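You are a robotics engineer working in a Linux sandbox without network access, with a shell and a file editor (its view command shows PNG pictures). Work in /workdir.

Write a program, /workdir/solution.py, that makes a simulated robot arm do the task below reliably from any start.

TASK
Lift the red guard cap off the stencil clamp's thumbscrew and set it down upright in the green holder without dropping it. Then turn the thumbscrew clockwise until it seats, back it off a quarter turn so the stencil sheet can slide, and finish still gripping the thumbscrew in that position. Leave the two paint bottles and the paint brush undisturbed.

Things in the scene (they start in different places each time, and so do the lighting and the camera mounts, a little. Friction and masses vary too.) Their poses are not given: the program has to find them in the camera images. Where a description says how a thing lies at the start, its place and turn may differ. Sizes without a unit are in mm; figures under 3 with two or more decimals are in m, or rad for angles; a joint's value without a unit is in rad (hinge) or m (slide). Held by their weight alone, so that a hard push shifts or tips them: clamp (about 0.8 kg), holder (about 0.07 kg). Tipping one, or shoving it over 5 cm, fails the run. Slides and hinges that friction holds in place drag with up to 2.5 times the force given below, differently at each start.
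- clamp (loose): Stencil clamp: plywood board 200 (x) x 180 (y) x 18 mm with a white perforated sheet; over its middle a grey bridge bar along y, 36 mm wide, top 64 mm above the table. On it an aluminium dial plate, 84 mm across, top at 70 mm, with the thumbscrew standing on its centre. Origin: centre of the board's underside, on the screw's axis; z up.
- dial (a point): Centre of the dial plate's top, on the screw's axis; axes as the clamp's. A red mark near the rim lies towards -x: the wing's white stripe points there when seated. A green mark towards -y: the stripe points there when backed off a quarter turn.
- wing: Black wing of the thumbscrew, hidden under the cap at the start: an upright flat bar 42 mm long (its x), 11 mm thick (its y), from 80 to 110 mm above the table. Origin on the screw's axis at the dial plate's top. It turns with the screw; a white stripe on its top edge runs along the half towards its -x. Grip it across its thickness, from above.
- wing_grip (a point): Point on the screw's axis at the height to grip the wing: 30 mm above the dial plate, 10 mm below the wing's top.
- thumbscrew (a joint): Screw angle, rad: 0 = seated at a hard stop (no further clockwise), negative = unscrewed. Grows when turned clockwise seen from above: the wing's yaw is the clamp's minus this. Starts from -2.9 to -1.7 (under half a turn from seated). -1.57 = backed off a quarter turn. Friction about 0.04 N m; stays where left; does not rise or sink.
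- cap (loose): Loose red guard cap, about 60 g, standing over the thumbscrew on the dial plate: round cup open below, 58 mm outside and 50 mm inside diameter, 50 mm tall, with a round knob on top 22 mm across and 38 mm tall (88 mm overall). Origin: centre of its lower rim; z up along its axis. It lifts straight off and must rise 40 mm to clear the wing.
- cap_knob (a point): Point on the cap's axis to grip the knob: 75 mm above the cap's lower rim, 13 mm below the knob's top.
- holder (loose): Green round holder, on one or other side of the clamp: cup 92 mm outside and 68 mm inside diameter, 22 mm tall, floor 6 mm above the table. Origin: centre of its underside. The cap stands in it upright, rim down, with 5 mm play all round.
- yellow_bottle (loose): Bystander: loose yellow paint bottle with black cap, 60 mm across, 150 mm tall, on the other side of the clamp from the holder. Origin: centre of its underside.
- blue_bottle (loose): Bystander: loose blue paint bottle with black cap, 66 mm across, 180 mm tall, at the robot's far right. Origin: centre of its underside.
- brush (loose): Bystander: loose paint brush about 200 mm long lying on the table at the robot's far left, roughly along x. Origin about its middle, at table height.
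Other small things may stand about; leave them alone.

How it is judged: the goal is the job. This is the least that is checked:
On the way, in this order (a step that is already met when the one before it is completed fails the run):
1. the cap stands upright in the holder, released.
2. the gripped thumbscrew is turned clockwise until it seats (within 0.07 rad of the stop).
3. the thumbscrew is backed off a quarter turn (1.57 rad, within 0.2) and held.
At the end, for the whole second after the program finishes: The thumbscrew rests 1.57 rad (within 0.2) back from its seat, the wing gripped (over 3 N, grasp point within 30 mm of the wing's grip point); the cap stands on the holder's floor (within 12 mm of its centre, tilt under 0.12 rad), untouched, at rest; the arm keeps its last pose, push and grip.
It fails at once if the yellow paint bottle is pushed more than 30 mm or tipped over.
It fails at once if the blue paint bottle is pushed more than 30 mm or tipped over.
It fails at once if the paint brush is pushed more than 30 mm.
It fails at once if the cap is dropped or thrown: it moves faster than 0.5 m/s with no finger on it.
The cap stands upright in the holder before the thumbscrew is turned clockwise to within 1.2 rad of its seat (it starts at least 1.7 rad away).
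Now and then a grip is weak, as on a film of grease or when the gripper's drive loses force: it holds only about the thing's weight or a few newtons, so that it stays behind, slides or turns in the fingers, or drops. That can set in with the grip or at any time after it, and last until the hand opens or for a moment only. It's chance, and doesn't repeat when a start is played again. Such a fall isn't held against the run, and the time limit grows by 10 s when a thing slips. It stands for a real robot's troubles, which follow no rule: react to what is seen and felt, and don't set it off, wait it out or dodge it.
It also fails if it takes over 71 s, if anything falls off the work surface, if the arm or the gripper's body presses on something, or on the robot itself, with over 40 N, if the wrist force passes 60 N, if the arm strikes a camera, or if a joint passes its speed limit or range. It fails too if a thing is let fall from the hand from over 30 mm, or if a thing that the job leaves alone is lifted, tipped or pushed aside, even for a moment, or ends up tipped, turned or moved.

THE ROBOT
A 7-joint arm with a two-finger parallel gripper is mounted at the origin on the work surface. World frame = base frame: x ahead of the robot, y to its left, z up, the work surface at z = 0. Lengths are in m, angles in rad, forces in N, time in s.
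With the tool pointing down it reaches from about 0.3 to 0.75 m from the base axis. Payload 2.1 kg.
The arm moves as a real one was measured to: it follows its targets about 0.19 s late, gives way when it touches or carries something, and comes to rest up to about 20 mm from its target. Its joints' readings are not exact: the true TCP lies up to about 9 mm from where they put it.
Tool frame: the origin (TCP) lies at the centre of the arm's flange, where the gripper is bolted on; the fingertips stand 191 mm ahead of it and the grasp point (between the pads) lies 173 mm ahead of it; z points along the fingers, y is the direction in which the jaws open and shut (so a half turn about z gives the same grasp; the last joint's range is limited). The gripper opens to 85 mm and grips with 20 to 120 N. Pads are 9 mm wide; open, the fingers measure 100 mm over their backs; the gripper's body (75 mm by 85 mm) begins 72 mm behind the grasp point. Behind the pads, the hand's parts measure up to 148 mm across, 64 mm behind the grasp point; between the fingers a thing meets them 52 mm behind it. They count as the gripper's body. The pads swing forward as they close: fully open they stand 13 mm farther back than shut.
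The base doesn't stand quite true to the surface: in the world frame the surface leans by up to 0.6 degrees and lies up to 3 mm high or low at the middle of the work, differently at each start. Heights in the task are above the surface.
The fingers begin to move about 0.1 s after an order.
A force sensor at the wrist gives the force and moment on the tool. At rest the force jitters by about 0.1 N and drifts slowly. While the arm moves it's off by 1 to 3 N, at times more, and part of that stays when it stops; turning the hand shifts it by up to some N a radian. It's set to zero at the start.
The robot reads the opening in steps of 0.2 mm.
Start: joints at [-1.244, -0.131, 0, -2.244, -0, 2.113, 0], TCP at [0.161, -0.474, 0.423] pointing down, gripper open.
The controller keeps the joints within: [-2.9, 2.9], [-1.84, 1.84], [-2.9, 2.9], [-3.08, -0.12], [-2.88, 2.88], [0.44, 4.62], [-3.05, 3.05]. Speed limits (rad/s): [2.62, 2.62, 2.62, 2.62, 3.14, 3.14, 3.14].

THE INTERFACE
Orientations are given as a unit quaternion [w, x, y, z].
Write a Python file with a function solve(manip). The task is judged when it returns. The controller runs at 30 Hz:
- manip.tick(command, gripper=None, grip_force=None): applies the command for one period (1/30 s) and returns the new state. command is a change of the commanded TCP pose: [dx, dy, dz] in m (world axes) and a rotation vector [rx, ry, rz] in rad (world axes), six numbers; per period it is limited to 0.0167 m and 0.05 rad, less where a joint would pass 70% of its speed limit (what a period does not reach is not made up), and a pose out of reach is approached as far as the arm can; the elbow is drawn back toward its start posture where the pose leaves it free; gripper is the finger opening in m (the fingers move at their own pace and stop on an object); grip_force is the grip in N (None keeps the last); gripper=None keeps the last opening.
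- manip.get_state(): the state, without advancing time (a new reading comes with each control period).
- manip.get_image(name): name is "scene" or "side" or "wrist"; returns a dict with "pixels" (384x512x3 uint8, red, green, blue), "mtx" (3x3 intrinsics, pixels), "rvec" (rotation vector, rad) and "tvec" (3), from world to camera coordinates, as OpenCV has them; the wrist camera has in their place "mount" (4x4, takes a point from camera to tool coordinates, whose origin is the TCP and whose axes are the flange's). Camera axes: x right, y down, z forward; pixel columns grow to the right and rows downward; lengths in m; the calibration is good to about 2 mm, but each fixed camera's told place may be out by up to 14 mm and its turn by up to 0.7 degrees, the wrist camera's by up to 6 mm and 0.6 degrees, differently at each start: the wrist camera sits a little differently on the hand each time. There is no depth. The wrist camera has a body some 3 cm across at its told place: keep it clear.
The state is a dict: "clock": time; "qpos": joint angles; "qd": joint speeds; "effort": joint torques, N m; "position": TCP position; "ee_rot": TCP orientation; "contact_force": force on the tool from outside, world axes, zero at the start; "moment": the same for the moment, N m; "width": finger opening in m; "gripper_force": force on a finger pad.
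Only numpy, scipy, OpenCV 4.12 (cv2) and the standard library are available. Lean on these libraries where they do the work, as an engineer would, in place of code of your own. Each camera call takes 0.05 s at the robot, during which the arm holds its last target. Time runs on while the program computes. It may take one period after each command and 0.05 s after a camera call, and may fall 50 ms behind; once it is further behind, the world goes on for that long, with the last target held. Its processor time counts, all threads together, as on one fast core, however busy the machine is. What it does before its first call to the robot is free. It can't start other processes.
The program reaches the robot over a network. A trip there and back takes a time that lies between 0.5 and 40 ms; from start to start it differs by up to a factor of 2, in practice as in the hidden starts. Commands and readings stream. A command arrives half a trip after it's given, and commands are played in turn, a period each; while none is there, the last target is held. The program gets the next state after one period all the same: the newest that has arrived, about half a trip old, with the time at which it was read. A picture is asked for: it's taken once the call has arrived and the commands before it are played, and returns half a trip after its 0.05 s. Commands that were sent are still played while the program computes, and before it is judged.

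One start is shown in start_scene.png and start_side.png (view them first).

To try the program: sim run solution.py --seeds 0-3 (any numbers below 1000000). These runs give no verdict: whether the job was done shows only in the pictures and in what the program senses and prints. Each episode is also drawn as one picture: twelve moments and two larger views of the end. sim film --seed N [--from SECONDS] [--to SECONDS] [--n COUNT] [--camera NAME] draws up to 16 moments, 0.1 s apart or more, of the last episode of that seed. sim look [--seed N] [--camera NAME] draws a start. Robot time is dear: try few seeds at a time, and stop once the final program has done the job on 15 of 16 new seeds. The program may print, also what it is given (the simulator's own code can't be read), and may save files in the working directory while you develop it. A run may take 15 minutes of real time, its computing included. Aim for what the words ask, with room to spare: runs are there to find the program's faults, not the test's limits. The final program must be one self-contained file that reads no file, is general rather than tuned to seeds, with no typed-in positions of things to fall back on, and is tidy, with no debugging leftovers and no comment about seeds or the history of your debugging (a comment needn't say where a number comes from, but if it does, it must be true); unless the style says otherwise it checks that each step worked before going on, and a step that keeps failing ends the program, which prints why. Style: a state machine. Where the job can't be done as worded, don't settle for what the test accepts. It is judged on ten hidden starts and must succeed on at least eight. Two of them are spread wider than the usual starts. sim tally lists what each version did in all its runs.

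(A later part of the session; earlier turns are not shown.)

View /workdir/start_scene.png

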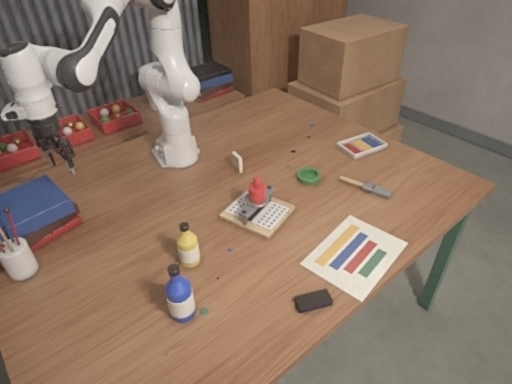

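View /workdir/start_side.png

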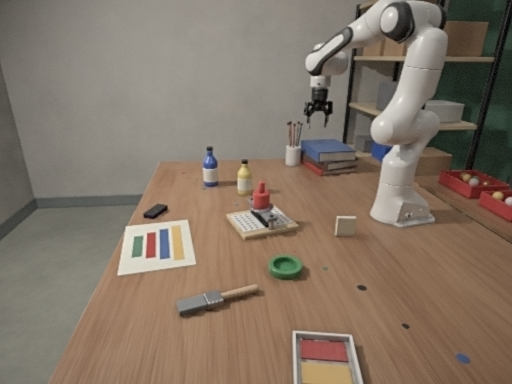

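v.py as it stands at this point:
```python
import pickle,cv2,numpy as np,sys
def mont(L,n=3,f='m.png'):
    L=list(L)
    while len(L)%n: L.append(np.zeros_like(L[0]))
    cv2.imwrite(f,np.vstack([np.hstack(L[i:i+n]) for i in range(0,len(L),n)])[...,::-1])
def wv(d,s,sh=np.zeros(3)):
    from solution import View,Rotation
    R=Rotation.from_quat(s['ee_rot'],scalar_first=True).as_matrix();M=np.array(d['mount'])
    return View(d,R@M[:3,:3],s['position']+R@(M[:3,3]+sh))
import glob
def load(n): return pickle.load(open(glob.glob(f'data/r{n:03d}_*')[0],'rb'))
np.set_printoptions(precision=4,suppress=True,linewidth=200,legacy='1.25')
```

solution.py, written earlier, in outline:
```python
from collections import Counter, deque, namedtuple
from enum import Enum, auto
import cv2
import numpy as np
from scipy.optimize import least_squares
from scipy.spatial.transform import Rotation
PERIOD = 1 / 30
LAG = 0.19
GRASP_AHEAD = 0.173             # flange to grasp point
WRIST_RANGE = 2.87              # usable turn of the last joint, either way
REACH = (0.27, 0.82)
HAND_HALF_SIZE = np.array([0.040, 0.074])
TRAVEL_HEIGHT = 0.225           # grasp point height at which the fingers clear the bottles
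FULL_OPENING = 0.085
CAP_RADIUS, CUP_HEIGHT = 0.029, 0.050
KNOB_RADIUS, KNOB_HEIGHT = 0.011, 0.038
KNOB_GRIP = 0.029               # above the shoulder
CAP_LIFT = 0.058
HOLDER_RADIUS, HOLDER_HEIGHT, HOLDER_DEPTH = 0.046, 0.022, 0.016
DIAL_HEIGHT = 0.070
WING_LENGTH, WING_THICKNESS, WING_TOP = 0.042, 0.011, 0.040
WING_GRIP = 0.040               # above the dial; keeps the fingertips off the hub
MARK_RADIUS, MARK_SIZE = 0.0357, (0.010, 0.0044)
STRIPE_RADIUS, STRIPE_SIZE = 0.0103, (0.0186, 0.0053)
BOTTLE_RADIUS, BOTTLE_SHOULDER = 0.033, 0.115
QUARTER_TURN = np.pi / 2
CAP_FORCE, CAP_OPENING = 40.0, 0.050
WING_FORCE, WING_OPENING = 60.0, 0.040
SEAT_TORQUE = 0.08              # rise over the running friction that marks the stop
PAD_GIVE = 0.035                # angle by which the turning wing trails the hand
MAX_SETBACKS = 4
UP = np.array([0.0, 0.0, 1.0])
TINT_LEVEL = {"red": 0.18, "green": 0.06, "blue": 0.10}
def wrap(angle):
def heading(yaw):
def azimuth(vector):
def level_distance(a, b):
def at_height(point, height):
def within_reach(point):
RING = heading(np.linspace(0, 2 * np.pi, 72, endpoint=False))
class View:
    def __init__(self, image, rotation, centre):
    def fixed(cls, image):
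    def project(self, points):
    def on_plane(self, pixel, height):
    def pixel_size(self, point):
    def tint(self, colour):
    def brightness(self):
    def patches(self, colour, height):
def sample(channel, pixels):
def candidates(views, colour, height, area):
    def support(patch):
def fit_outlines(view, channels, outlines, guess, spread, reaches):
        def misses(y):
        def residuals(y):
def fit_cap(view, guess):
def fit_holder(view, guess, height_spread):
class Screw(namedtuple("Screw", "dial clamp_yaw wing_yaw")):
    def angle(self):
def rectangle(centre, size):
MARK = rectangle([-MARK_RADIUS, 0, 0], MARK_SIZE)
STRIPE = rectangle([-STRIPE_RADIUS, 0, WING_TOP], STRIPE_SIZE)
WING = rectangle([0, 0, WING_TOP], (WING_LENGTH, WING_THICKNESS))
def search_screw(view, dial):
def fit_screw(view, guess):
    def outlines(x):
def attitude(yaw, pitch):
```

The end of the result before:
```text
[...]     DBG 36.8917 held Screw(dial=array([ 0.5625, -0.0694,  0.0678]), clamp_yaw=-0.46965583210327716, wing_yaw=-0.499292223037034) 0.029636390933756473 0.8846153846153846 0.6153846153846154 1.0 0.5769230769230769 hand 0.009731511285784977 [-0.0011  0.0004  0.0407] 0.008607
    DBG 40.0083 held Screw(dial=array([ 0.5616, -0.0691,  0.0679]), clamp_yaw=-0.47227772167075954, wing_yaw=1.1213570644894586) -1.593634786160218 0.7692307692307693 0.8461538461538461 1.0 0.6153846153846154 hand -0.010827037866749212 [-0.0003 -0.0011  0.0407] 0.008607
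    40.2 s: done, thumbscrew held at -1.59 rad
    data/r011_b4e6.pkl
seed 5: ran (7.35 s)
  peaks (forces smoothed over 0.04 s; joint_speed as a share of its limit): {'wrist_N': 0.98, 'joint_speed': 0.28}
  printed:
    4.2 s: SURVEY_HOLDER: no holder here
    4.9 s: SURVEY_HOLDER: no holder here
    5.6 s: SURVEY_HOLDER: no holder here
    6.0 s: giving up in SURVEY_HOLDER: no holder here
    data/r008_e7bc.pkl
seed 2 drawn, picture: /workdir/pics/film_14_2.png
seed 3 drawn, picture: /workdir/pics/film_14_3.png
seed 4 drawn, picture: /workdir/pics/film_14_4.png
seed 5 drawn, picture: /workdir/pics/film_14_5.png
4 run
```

```bash
cd /workdir; cat >> v.py <<'E'
def show(k,a,b,st):
  from solution import Rotation,azimuth
  log,ims=load(k); print('run',k)
  for c,g,s,r,t in log[::st]:
    if a<s['clock']<b:
      R=Rotation.from_quat(s['ee_rot'],scalar_first=True); p=s['position']+R.apply([0,0,.173]); y=azimuth(R.apply([1,0,0]))
      print('%.2f'%s['clock'],((p-r[:3])*1000).round(1),'z%.4f yaw %.3f %.3f'%(p[2],r[3],y),s['contact_force'].round(1),s['moment'].round(3),round(s['width'],4),round(s['gripper_force'],1),(t*1000).round(0))
E
python3 -c "
from v import *
from solution import *
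show(10,34.2,37.8,3);show(9,31.2,34.1,3);show(11,13.4,16.4,2)
log,ims=load(8)
n,d,s=ims[2];v=wv(d,s);print(v.patches('green',.022));c=candidates([v],'green',.022,.0066);print([fit_holder(v,g,.02) for g in c])
mont([i[1]['pixels'] for i in ims[:3]])
"
```

View /workdir/m.png

```text
run 10
34.21 [1.2 0.7 0.7] z0.1073 yaw -0.129 0.069 [-1.3  3.4 -0.5] [0.192 0.258 0.083] 0.0083 60.5 [  3.  -1.   7.   1. -22.  13.]
34.31 [1.2 0.9 0.6] z0.1073 yaw -0.191 -0.012 [-1.   3.2 -0. ] [0.227 0.267 0.082] 0.0083 60.5 [  3.  -1.   7.   1. -22.  13.]
34.41 [1.3 1.  0.7] z0.1073 yaw -0.240 -0.083 [-1.9  3.5  0. ] [0.264 0.268 0.085] 0.0083 60.5 [  3.  -1.   7.   1. -22.  13.]
34.51 [1.3 1.1 0.6] z0.1073 yaw -0.277 -0.143 [-1.4  3.6 -0.1] [0.283 0.261 0.079] 0.0083 60.5 [  3.  -1.   7.   1. -22.  13.]
34.61 [1.3 1.2 0.7] z0.1073 yaw -0.300 -0.191 [-1.7  3.3 -0.2] [0.305 0.267 0.07 ] 0.0083 60.5 [  3.  -1.   7.   1. -22.  13.]
34.71 [1.4 1.3 0.7] z0.1073 yaw -0.308 -0.227 [-1.3  3.  -0.5] [0.345 0.228 0.077] 0.0083 60.5 [  3.  -1.   7.   1. -22.  13.]
34.81 [1.4 1.3 0.7] z0.1073 yaw -0.322 -0.249 [-0.8  3.1 -0.2] [0.372 0.157 0.073] 0.0083 60.5 [  3.  -1.   7.   1. -22.  13.]
34.91 [1.4 1.3 0.7] z0.1073 yaw -0.337 -0.264 [-1.1  3.3 -0.5] [0.398 0.167 0.076] 0.0083 60.5 [  3.  -1.   7.   1. -22.  13.]
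35.01 [1.4 1.4 0.6] z0.1073 yaw -0.351 -0.279 [-1.2  3.7 -0.6] [0.458 0.14  0.069] 0.0083 60.5 [  3.  -1.   7.   1. -22.  13.]
35.11 [1.4 1.4 0.7] z0.1073 yaw -0.365 -0.294 [-0.7  3.5 -0.8] [0.454 0.104 0.065] 0.0083 60.5 [  3.  -1.   7.   1. -22.  13.]
35.21 [1.4 1.4 0.7] z0.1074 yaw -0.379 -0.308 [-0.1  3.6 -1.1] [ 0.453 -0.038  0.056] 0.0083 60.4 [  3.  -1.   7.   1. -22.  13.]
35.31 [1.4 1.3 0.7] z0.1073 yaw -0.394 -0.323 [ 0.3  3.2 -1.1] [ 0.369 -0.123  0.069] 0.0083 60.4 [  3.  -1.   7.   1. -22.  13.]
35.41 [1.4 1.4 0.7] z0.1073 yaw -0.408 -0.337 [ 0.1  3.4 -1.2] [ 0.359 -0.193  0.066] 0.0083 60.4 [  3.  -1.   7.   1. -22.  13.]
35.51 [1.4 1.4 0.7] z0.1073 yaw -0.420 -0.352 [ 0.1  3.3 -1.7] [ 0.387 -0.218  0.065] 0.0083 60.3 [  3.  -1.   7.   1. -22.  13.]
35.61 [1.4 1.4 0.7] z0.1074 yaw -0.432 -0.365 [ 0.5  3.2 -1.6] [ 0.403 -0.227  0.062] 0.0083 60.3 [  3.  -1.   7.   1. -22.  13.]
35.71 [1.4 1.4 0.6] z0.1073 yaw -0.443 -0.377 [ 0.6  3.3 -2. ] [ 0.374 -0.221  0.066] 0.0083 60.3 [  3.  -1.   7.   1. -22.  13.]
35.81 [1.4 1.3 0.7] z0.1073 yaw -0.455 -0.390 [ 0.8  2.7 -1.7] [ 0.282 -0.218  0.06 ] 0.0083 60.3 [  3.  -1.   7.   1. -22.  13.]
35.91 [1.4 1.3 0.7] z0.1074 yaw -0.467 -0.402 [ 0.6  3.1 -2.2] [ 0.281 -0.228  0.059] 0.0083 60.3 [  3.  -1.   7.   1. -22.  13.]
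36.01 [1.4 1.4 0.7] z0.1073 yaw -0.479 -0.414 [ 0.9  3.2 -2. ] [ 0.373 -0.266  0.069] 0.0083 60.3 [  3.  -1.   7.   1. -22.  13.]
36.11 [1.5 1.4 0.7] z0.1074 yaw -0.491 -0.425 [ 0.3  3.6 -2.5] [ 0.341 -0.274  0.062] 0.0083 60.3 [  3.  -1.   7.   1. -22.  13.]
36.21 [1.4 1.4 0.7] z0.1073 yaw -0.503 -0.437 [ 0.8  3.  -2.5] [ 0.258 -0.261  0.06 ] 0.0083 60.2 [  3.  -1.   7.   1. -22.  13.]
36.31 [1.4 1.4 0.7] z0.1074 yaw -0.514 -0.449 [ 0.5  2.8 -2.6] [ 0.238 -0.263  0.064] 0.0083 60.2 [  3.  -1.   7.   1. -22.  13.]
36.41 [1.4 1.4 0.7] z0.1073 yaw -0.526 -0.461 [ 0.5  2.4 -2.9] [ 0.212 -0.273  0.056] 0.0083 60.2 [  3.  -1.   7.   1. -22.  13.]
36.51 [1.5 1.4 0.7] z0.1074 yaw -0.538 -0.473 [ 0.5  2.8 -2.7] [ 0.294 -0.296  0.067] 0.0083 60.2 [  3.  -1.   7.   1. -22.  13.]
36.61 [1.4 1.4 0.7] z0.1073 yaw -0.550 -0.485 [ 0.9  2.6 -2.9] [ 0.293 -0.316  0.068] 0.0083 60.2 [  3.  -1.   7.   1. -22.  13.]
36.71 [1.5 1.4 0.7] z0.1074 yaw -0.562 -0.497 [ 0.7  2.4 -2.8] [ 0.191 -0.286  0.078] 0.0083 60.2 [  3.  -1.   7.   1. -22.  13.]
36.81 [1.5 1.3 0.7] z0.1074 yaw -0.573 -0.509 [ 0.9  2.5 -2.9] [ 0.178 -0.294  0.063] 0.0083 60.2 [  3.  -1.   7.   1. -22.  13.]
36.91 [1.5 1.3 0.7] z0.1074 yaw -0.585 -0.520 [ 0.5  1.1 -3. ] [-0.105 -0.205  0.1  ] 0.0083 60.2 [  3.  -1.   7.   1. -22.  13.]
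37.01 [1.4 1.2 0.7] z0.1073 yaw -0.597 -0.532 [ 0.6  1.7 -3. ] [-0.103 -0.196  0.094] 0.0083 60.2 [  3.  -1.   7.   1. -22.  13.]
37.11 [1.4 1.1 0.7] z0.1073 yaw -0.609 -0.543 [ 1.   1.3 -3.1] [-0.108 -0.199  0.093] 0.0083 60.2 [  3.  -1.   7.   1. -22.  13.]
37.21 [1.3 0.9 0.7] z0.1074 yaw -0.621 -0.556 [ 0.4  1.2 -3.5] [-0.103 -0.206  0.097] 0.0083 60.2 [  3.  -1.   7.   1. -22.  13.]
37.31 [1.3 0.8 0.7] z0.1074 yaw -0.633 -0.567 [ 0.8  1.6 -3.1] [-0.109 -0.202  0.089] 0.0083 60.1 [  3.  -1.   7.   1. -22.  13.]
37.41 [1.3 0.7 0.7] z0.1074 yaw -0.644 -0.580 [ 0.3  1.6 -3.1] [-0.11  -0.203  0.091] 0.0083 60.1 [  3.  -1.   7.   1. -22.  13.]
37.51 [1.3 0.6 0.7] z0.1074 yaw -0.656 -0.591 [ 0.5  1.4 -3.2] [-0.109 -0.209  0.087] 0.0083 60.1 [  3.  -1.   7.   1. -22.  13.]
37.61 [1.2 0.5 0.7] z0.1074 yaw -0.668 -0.604 [ 0.7  1.3 -3.1] [-0.104 -0.195  0.086] 0.0083 60.1 [  3.  -1.   7.   1. -22.  13.]
37.71 [ 1.2  0.4 -0. ] z0.1074 yaw -0.604 -0.613 [ 0.6  1.1 -3.1] [-0.155 -0.181  0.072] 0.0083 60.1 [  3.  -1.   7.   1. -22.  13.]
run 9
31.21 [-1.3  0.8  0.8] z0.1107 yaw 0.293 0.347 [-3.8  0.9  0.3] [0.276 0.313 0.098] 0.008 60.9 [ -1.   2.   7.   0. -23.  -7.]
31.31 [-1.4  0.8  0.7] z0.1106 yaw 0.279 0.329 [-3.7  0.9  0.1] [0.324 0.312 0.085] 0.008 60.9 [ -1.   2.   7.   0. -23.  -7.]
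31.41 [-1.4  0.8  0.7] z0.1106 yaw 0.265 0.314 [-3.7  1.2  0.2] [0.371 0.292 0.097] 0.008 60.9 [ -1.   2.   7.   0. -23.  -7.]
31.51 [-1.3  0.8  0.7] z0.1107 yaw 0.250 0.299 [-3.5  1.5  0.1] [0.421 0.294 0.09 ] 0.008 60.9 [ -1.   2.   7.   0. -23.  -7.]
31.61 [-1.4  0.8  0.8] z0.1107 yaw 0.236 0.284 [-3.7  1.4  0.2] [0.475 0.288 0.09 ] 0.008 60.9 [ -1.   2.   7.   0. -23.  -7.]
31.71 [-1.4  0.8  0.7] z0.1107 yaw 0.222 0.270 [-3.7  1.3  0.2] [0.52  0.28  0.103] 0.008 60.9 [ -1.   2.   7.   0. -23.  -7.]
31.81 [-1.4  0.8  0.7] z0.1107 yaw 0.209 0.255 [-3.7  1.6  0.1] [0.574 0.269 0.092] 0.008 60.9 [ -1.   2.   7.   0. -23.  -7.]
31.91 [-1.4  0.8  0.7] z0.1107 yaw 0.197 0.241 [-3.3  2.  -0.6] [0.611 0.278 0.09 ] 0.008 60.9 [ -1.   2.   7.   0. -23.  -7.]
32.01 [-1.4  0.8  0.8] z0.1107 yaw 0.185 0.229 [-3.5  2.3 -0. ] [0.665 0.264 0.093] 0.008 60.9 [ -1.   2.   7.   0. -23.  -7.]
32.11 [-1.4  0.9  0.7] z0.1107 yaw 0.174 0.216 [-3.2  1.7  0.4] [0.634 0.267 0.095] 0.008 60.9 [ -1.   2.   7.   0. -23.  -7.]
32.21 [-1.4  0.9  0.7] z0.1107 yaw 0.162 0.204 [-3.7  1.9  0.1] [0.602 0.278 0.082] 0.008 60.8 [ -1.   2.   7.   0. -23.  -7.]
32.31 [-1.4  0.9  0.7] z0.1107 yaw 0.150 0.192 [-3.5  1.6  0.2] [0.563 0.276 0.082] 0.008 60.8 [ -1.   2.   7.   0. -23.  -7.]
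32.41 [-1.4  0.9  0.7] z0.1107 yaw 0.138 0.180 [-3.8  1.5  0.2] [0.527 0.286 0.089] 0.008 60.8 [ -1.   2.   7.   0. -23.  -7.]
32.51 [-1.4  0.9  0.7] z0.1107 yaw 0.126 0.168 [-3.9  1.2  0. ] [0.495 0.289 0.093] 0.008 60.8 [ -1.   2.   7.   0. -23.  -7.]
32.61 [-1.4  1.   0.7] z0.1107 yaw 0.115 0.157 [-3.5  0.9  0. ] [0.466 0.293 0.091] 0.008 60.8 [ -1.   2.   7.   0. -23.  -7.]
32.71 [-1.4  0.9  0.7] z0.1107 yaw 0.103 0.144 [-3.2  1.5  0.4] [0.438 0.301 0.088] 0.008 60.8 [ -1.   2.   7.   0. -23.  -7.]
32.81 [-1.4  1.   0.8] z0.1107 yaw 0.091 0.133 [-3.9  1.4  0.6] [0.399 0.289 0.086] 0.008 60.8 [ -1.   2.   7.   0. -23.  -7.]
32.91 [-1.4  1.   0.8] z0.1107 yaw 0.079 0.121 [-3.5  1.1  0.3] [0.382 0.297 0.097] 0.008 60.8 [ -1.   2.   7.   0. -23.  -7.]
33.01 [-1.4  1.   0.7] z0.1107 yaw 0.067 0.109 [-4.   1.   0.3] [0.332 0.307 0.129] 0.008 60.9 [ -1.   2.   7.   0. -23.  -7.]
33.11 [-1.1  1.   0.7] z0.1107 yaw 0.055 0.098 [-2.9  1.  -0.8] [0.296 0.037 0.128] 0.008 60.8 [ -1.   2.   7.   0. -23.  -7.]
33.21 [-0.7  1.1  0.8] z0.1107 yaw 0.044 0.087 [-2.7  0.9 -1.4] [ 0.262 -0.027  0.141] 0.008 60.8 [ -1.   2.   7.   0. -23.  -7.]
33.31 [-0.4  1.1  0.8] z0.1107 yaw 0.032 0.075 [-2.2  0.5 -1.4] [ 0.249 -0.08   0.137] 0.008 60.7 [ -1.   2.   7.   0. -23.  -7.]
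33.41 [-0.3  1.1  0.7] z0.1107 yaw 0.020 0.063 [-1.7  0.4 -1.9] [ 0.225 -0.121  0.128] 0.008 60.7 [ -1.   2.   7.   0. -23.  -7.]
33.51 [-0.1  1.1  0.8] z0.1107 yaw 0.008 0.051 [-2.3  0.5 -1.4] [ 0.189 -0.144  0.124] 0.008 60.7 [ -1.   2.   7.   0. -23.  -7.]
33.61 [-0.   1.1  0.8] z0.1107 yaw -0.004 0.039 [-1.5  0.6 -1.8] [ 0.179 -0.164  0.124] 0.008 60.7 [ -1.   2.   7.   0. -23.  -7.]
33.71 [0.1 1.3 0.8] z0.1107 yaw -0.015 0.027 [-1.6  1.1 -2. ] [ 0.167 -0.179  0.13 ] 0.008 60.7 [ -1.   2.   7.   0. -23.  -7.]
33.81 [0.1 1.2 0.8] z0.1107 yaw -0.027 0.015 [-1.6  0.7 -2. ] [ 0.146 -0.183  0.123] 0.008 60.6 [ -1.   2.   7.   0. -23.  -7.]
33.91 [0.1 1.3 0.8] z0.1107 yaw -0.039 0.003 [-1.6  0.7 -2.5] [ 0.14  -0.184  0.115] 0.008 60.6 [ -1.   2.   7.   0. -23.  -7.]
34.01 [0.2 1.4 0. ] z0.1107 yaw -0.001 -0.009 [-1.5  0.3 -2.1] [ 0.132 -0.192  0.126] 0.008 60.6 [ -1.   2.   7.   0. -23.  -7.]
run 11
13.44 [-2.9 -5.8  0.3] z0.2053 yaw -1.270 -1.266 [0.7 1.4 0.3] [ 0.091 -0.024 -0.007] 0.0205 39.5 [  4.  -1.   3.   1.   7. -15.]
13.51 [-1.6 -1.4  3.7] z0.2048 yaw -1.270 -1.267 [-0.1  1.  -0.3] [ 0.074 -0.029  0.001] 0.0205 39.5 [  5.  -1.   4.  -0.   7. -16.]
13.57 [-0.5  0.6  9.8] z0.2039 yaw -1.270 -1.267 [ 0.   0.8 -0.5] [ 0.053 -0.049 -0.005] 0.0205 39.5 [  5.  -1.   4.  -1.   7. -16.]
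13.64 [ 0.   0.7 17.6] z0.2022 yaw -1.270 -1.268 [-0.   0.9  0. ] [ 0.027 -0.067 -0.002] 0.0205 39.5 [  5.  -1.   4.  -3.   7. -16.]
13.71 [-0.4  0.1 25.5] z0.1991 yaw -1.270 -1.269 [-0.2  0.5  0.2] [ 0.02  -0.061 -0.005] 0.0205 39.5 [  5.  -1.   4.  -4.   7. -16.]
13.78 [-1.1 -0.9 32.7] z0.1943 yaw -1.270 -1.270 [-0.8 -0.1 -0.1] [-0.014 -0.004  0.   ] 0.0205 39.6 [  5.  -1.   4.  -5.   7. -16.]
13.84 [-0.8 -1.6 38.1] z0.1875 yaw -1.270 -1.271 [ 0.8 -0.2  0.9] [-0.006 -0.03  -0.005] 0.0205 39.6 [  5.  -0.   4.  -5.   5. -16.]
13.91 [ 0.5 -1.5 40.7] z0.1784 yaw -1.270 -1.271 [ 0.2  0.4 -0. ] [-0.005 -0.067 -0.001] 0.0205 39.6 [  5.  -0.   3.  -6.   3. -16.]
13.97 [ 1.6 -1.3 39.2] z0.1665 yaw -1.270 -1.272 [-0.1  1.3  1.7] [ 0.004 -0.072 -0.01 ] 0.0205 39.6 [  5.   1.   2.  -6.   2. -16.]
14.04 [ 2.  -0.8 33.8] z0.1529 yaw -1.270 -1.272 [ 0.7  1.9 -0.1] [ 0.014 -0.08  -0.004] 0.0205 39.6 [  5.   1.   1.  -6.   0. -16.]
14.11 [ 1.7 -0.4 25.2] z0.1388 yaw -1.270 -1.272 [ 1.8  1.6 -1.2] [ 0.009 -0.073 -0.006] 0.0205 39.6 [  5.   1.   0.  -6.  -1. -16.]
14.18 [ 1.  -0.  14.1] z0.1256 yaw -1.270 -1.271 [ 0.9  0.6 -0.7] [ 0.015 -0.067 -0.   ] 0.0205 39.6 [  4.   1.  -0.  -6.  -3. -16.]
14.24 [0.3 0.2 3.3] z0.1149 yaw -1.270 -1.271 [ 0.2 -0.3 -1.6] [ 0.024 -0.07  -0.01 ] 0.0205 39.6 [  4.   1.   0.  -6.  -5. -15.]
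14.31 [-0.3  0.4 -3.7] z0.1078 yaw -1.270 -1.271 [-0.2  0.5 -2.5] [ 0.025 -0.056 -0.005] 0.0205 39.6 [  4.   1.   1.  -6.  -7. -15.]
14.38 [-0.2  0.7 -6.8] z0.1047 yaw -1.270 -1.270 [-0.1  0.1 -1.4] [ 0.03  -0.057 -0.007] 0.0205 39.6 [  4.   1.   2.  -6.  -9. -15.]
14.44 [ 0.5  0.7 -6.8] z0.1047 yaw -1.270 -1.270 [ 0.4 -0.3 -0. ] [ 0.023 -0.06  -0.008] 0.0205 39.6 [  4.   1.   3.  -6. -11. -15.]
14.51 [ 1.3  0.9 -6.1] z0.1054 yaw -1.270 -1.270 [ 0.3 -0.2  0. ] [ 0.025 -0.062 -0.009] 0.0205 39.6 [  4.   1.   4.  -6. -12. -15.]
14.57 [ 1.8  0.8 -5.3] z0.1062 yaw -1.270 -1.270 [ 0.1  0.2 -0.3] [ 0.025 -0.061  0.   ] 0.0205 39.6 [  4.   1.   5.  -6. -14. -15.]
14.64 [ 2.2  0.7 -4.3] z0.1072 yaw -1.270 -1.270 [ 0.   0.3 -0.5] [ 0.017 -0.039 -0.009] 0.0205 39.6 [  4.   0.   6.  -6. -15. -15.]
14.71 [ 2.7  0.7 -3.2] z0.1083 yaw -1.270 -1.270 [-0.2  0.4 -0.8] [ 0.018 -0.052  0.003] 0.0205 39.6 [  3.   0.   6.  -6. -16. -15.]
14.78 [ 3.2  0.6 -2.2] z0.1094 yaw -1.270 -1.270 [ 0.2 -0.3 -0.5] [ 0.021 -0.052 -0.006] 0.0205 39.6 [  3.  -0.   7.  -6. -16. -15.]
14.84 [ 3.5  0.5 -1.3] z0.1102 yaw -1.270 -1.270 [ 0.3  0.1 -0.4] [ 0.007 -0.039 -0.003] 0.0205 39.6 [  2.  -0.   7.  -5. -17. -15.]
15.01 [4.1 0.1 0.3] z0.1115 yaw -1.270 -1.270 [ 0.1 -0.  -0.5] [ 0.015 -0.038 -0.006] 0.0205 39.6 [  1.  -0.   7.  -5. -17. -15.]
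15.07 [ 4.7 -1.2  2.2] z0.1116 yaw -1.270 -1.270 [ 0.1 -0.  -0.7] [ 0.017 -0.04  -0.   ] 0.0205 39.6 [  0.  -1.   7.  -5. -17. -15.]
15.14 [ 4.9 -2.5  3.8] z0.1113 yaw -1.270 -1.270 [ 0.5  0.1 -0.9] [ 0.005 -0.066 -0.003] 0.0205 39.6 [ -0.  -1.   7.  -4. -17. -15.]
15.21 [ 4.1 -2.6  3.3] z0.1105 yaw -1.270 -1.269 [ 0.7 -0.1 -0.5] [ 0.009 -0.056 -0.005] 0.0205 39.6 [ -1.  -1.   7.  -4. -17. -15.]
15.28 [ 2.9 -2.1  2.1] z0.1092 yaw -1.270 -1.268 [ 0.3 -0.5 -0.1] [ 0.028 -0.046  0.003] 0.0205 39.6 [ -1.  -1.   7.  -3. -18. -15.]
15.34 [ 1.6 -1.5  0.7] z0.1079 yaw -1.270 -1.266 [ 0.6 -0.1 -0.5] [ 0.034 -0.035  0.005] 0.0205 39.6 [ -2.  -1.   7.  -3. -18. -15.]
15.41 [ 0.8 -1.  -0.2] z0.1070 yaw -1.270 -1.266 [ 0.  -0.  -0.4] [ 0.04  -0.028 -0.005] 0.0205 39.6 [ -2.  -0.   7.  -2. -18. -15.]
15.47 [ 0.3 -0.6 -0.8] z0.1064 yaw -1.270 -1.265 [-0.   0.3 -0.5] [ 0.039 -0.031 -0.006] 0.0205 39.6 [ -2.  -0.   7.  -2. -19. -16.]
15.54 [ 0.2 -0.5 -1. ] z0.1061 yaw -1.270 -1.266 [ 0.1 -0.1 -0.4] [ 0.034 -0.033 -0.007] 0.0205 39.6 [ -2.  -0.   8.  -1. -19. -16.]
15.61 [ 0.2 -0.6  0.7] z0.1062 yaw -1.270 -1.266 [ 0.1  0.2 -0.5] [ 0.035 -0.035 -0.004] 0.0205 39.6 [ -2.   0.   8.  -0. -19. -16.]
15.68 [ 0.4 -0.8  2.5] z0.1063 yaw -1.270 -1.266 [ 0.1  0.  -0.1] [ 0.025 -0.03   0.   ] 0.0205 39.6 [ -2.   0.   8.   0. -19. -17.]
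15.74 [ 0.6 -1.   4.1] z0.1063 yaw -1.270 -1.266 [ 0.2  0.  -0.4] [ 0.027 -0.043  0.002] 0.0205 39.6 [ -2.   1.   8.   1. -20. -17.]
15.81 [ 0.6 -1.2  5.3] z0.1058 yaw -1.270 -1.266 [-0.1  0.2 -0.2] [ 0.031 -0.038 -0.001] 0.0205 39.6 [ -2.   1.   8.   2. -19. -18.]
15.88 [ 0.2 -1.4  6.3] z0.1051 yaw -1.270 -1.266 [ 0.4 -0.1 -0.1] [ 0.026 -0.039 -0.003] 0.0205 39.6 [ -3.   1.   8.   3. -19. -18.]
15.94 [-0.3 -1.6  7. ] z0.1042 yaw -1.270 -1.266 [ 0.2  0.  -0.4] [ 0.037 -0.044 -0.008] 0.0205 39.6 [ -3.   1.   8.   4. -19. -18.]
16.01 [-0.9 -1.8  7.5] z0.1031 yaw -1.270 -1.266 [ 0.1 -0.2 -0.7] [ 0.03  -0.038  0.004] 0.0205 39.6 [ -3.   1.   7.   4. -19. -19.]
16.07 [-1.6 -1.9  8.1] z0.1020 yaw -1.270 -1.266 [-0.2 -0.2 -0.5] [ 0.039 -0.024 -0.001] 0.0205 39.6 [ -2.   2.   7.   5. -19. -19.]
16.14 [-2.2 -2.1  8.6] z0.1008 yaw -1.270 -1.265 [-0.   0.2 -0.6] [ 0.038 -0.023  0.007] 0.0205 39.6 [ -2.   2.   6.   6. -18. -20.]
16.21 [-2.8 -2.2  9.2] z0.0998 yaw -1.270 -1.265 [-0.7  0.3 -0.4] [ 0.024 -0.013  0.001] 0.0205 39.6 [ -2.   2.   6.   7. -18. -20.]
16.27 [-3.1 -2.2  9.7] z0.0986 yaw -1.270 -1.266 [-0.2  0.1 -0.5] [ 0.013 -0.015 -0.003] 0.0205 39.6 [ -1.   3.   5.   8. -17. -20.]
16.34 [-3.  -1.9 -0.6] z0.0978 yaw -1.266 -1.266 [-1.4 -0.6  4.9] [-0.318  0.495 -0.017] 0.0205 40.3 [ -0.   4.   4.   9. -17. -21.]
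[(array([0.5645, 0.1744, 0.022 ]), 0.00631210259278475)]
[(array([ 0.5615,  0.1628, -0.0241]), 0.5694444444444444)]
```

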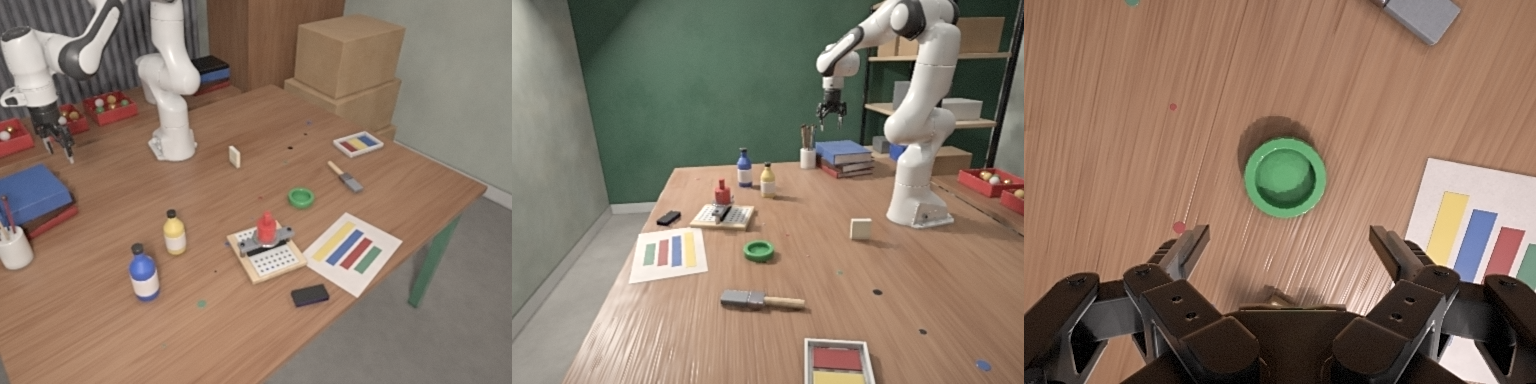

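```bash
cd /workdir; cat > t7.py <<'E'
from v import *
from scipy.spatial.transform import Rotation as Rot
DH=[(0,.333,0),(0,0,-1),(0,.316,1),(.0825,0,1),(-.0825,.384,-1),(0,0,1),(.088,.107,1)]
def fk(q):
    T=np.eye(4);Z=[];O=[]
    for (a,d,al),t in zip(DH,q):
        ca,sa=(1,0) if al==0 else (0,al); c,s=np.cos(t),np.sin(t)
        T=T@np.array([[c,-s,0,a],[s*ca,c*ca,-sa,-d*sa],[s*sa,c*sa,ca,d*ca],[0,0,0,1]]); Z.append(T[:3,2]);O.append(T[:3,3])
    Z=np.array(Z);O=np.array(O)
    return T,np.vstack([np.cross(Z,T[:3,3]-O).T,Z.T])
for k in (5,7,9,10,11):
    log,ims=load(k); s0=ims[0][2]; P=s0['position'].copy(); Q=Rot.from_quat(s0['ee_rot'],scalar_first=True)
    E=[];V=[];C=[]
    for c,g,s,r,t in log:
        P=P+c[:3];Q=Rot.from_rotvec(c[3:])*Q;C.append((P,Q))
    for i in range(2,len(log)):
        s=log[i][2]
        if s['clock']>28:break
        P,Q=C[i-2]
        e=np.r_[P-s['position'],(Q*Rot.from_quat(s['ee_rot'],scalar_first=True).inv()).as_rotvec()]
        E.append(np.linalg.pinv(fk(s['qpos'])[1])@e);V.append(s['qd'])
    E=np.array(E);V=np.array(V);A=np.gradient(V,axis=0)*30; print(k)
    for j in range(7):
        m=abs(V[:,j])>.01
        X=np.c_[V[m,j],np.sign(V[m,j]),np.ones(m.sum()),A[m,j]]; x=np.linalg.lstsq(X,E[m,j])[0]; print('  ',j+1,x,np.std(X@x-E[m,j]).round(4),m.sum())
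E
python3 t7.py
```

```text
5
   1 [ 0.0928 -0.0019 -0.0025  0.0103] 0.0042 732
   2 [ 0.1411  0.0201 -0.0093  0.0162] 0.0095 398
   3 [ 0.1418 -0.0051  0.0038 -0.0019] 0.0062 712
   4 [ 0.2128  0.0102 -0.0019  0.0086] 0.0115 335
   5 [ 0.04    0.0198  0.003  -0.0026] 0.0051 253
   6 [ 0.1435  0.018  -0.0061  0.008 ] 0.0063 348
   7 [ 0.1238  0.0252 -0.0008  0.0041] 0.0084 452
7
   1 [ 0.0867  0.0009 -0.0042  0.011 ] 0.0054 421
   2 [ 0.1831  0.0122 -0.0097  0.014 ] 0.0102 403
   3 [ 0.1342 -0.0026  0.006  -0.0001] 0.0063 414
   4 [0.2017 0.0133 0.0011 0.0085] 0.0127 381
   5 [ 0.1147  0.0159 -0.0008 -0.0023] 0.0061 220
   6 [ 0.1336  0.0205 -0.0073  0.0078] 0.0064 313
   7 [ 0.1188  0.0248 -0.0007  0.0039] 0.0065 298
9
   1 [ 0.1029  0.0035 -0.0066  0.0072] 0.0066 513
   2 [ 0.1975  0.0098 -0.0106  0.0141] 0.0107 395
   3 [0.1133 0.0017 0.006  0.0018] 0.0053 491
   4 [ 0.2111  0.0103 -0.0015  0.009 ] 0.0123 377
   5 [0.206  0.0118 0.0031 0.002 ] 0.008 205
   6 [ 0.1498  0.0236 -0.0092  0.0078] 0.0079 387
   7 [ 0.1233  0.0266 -0.0034  0.0024] 0.0049 392
10
   1 [ 0.0785 -0.0025 -0.0009  0.013 ] 0.0106 618
   2 [ 0.1662  0.0173 -0.0109  0.016 ] 0.0087 477
   3 [ 0.1365 -0.0049  0.0045 -0.0073] 0.0137 607
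   4 [0.1926 0.0118 0.0001 0.0081] 0.0118 404
   5 [ 0.0898  0.0123  0.0023 -0.0114] 0.0076 428
   6 [ 0.1223  0.0207 -0.0053  0.0067] 0.0086 378
   7 [ 0.1195  0.023  -0.0019  0.0065] 0.0075 561
11
   1 [ 0.0711  0.0045 -0.0052  0.0124] 0.0092 482
   2 [ 0.1781  0.0145 -0.0081  0.0139] 0.0106 493
   3 [ 0.1201  0.0002  0.0077 -0.012 ] 0.0099 491
   4 [0.1828 0.0174 0.0005 0.007 ] 0.0121 430
   5 [ 0.091   0.0183  0.0023 -0.0093] 0.0067 270
   6 [ 0.1217  0.0231 -0.0074  0.0073] 0.0063 366
   7 [ 0.1195  0.0277 -0.0036  0.0028] 0.0063 411
```

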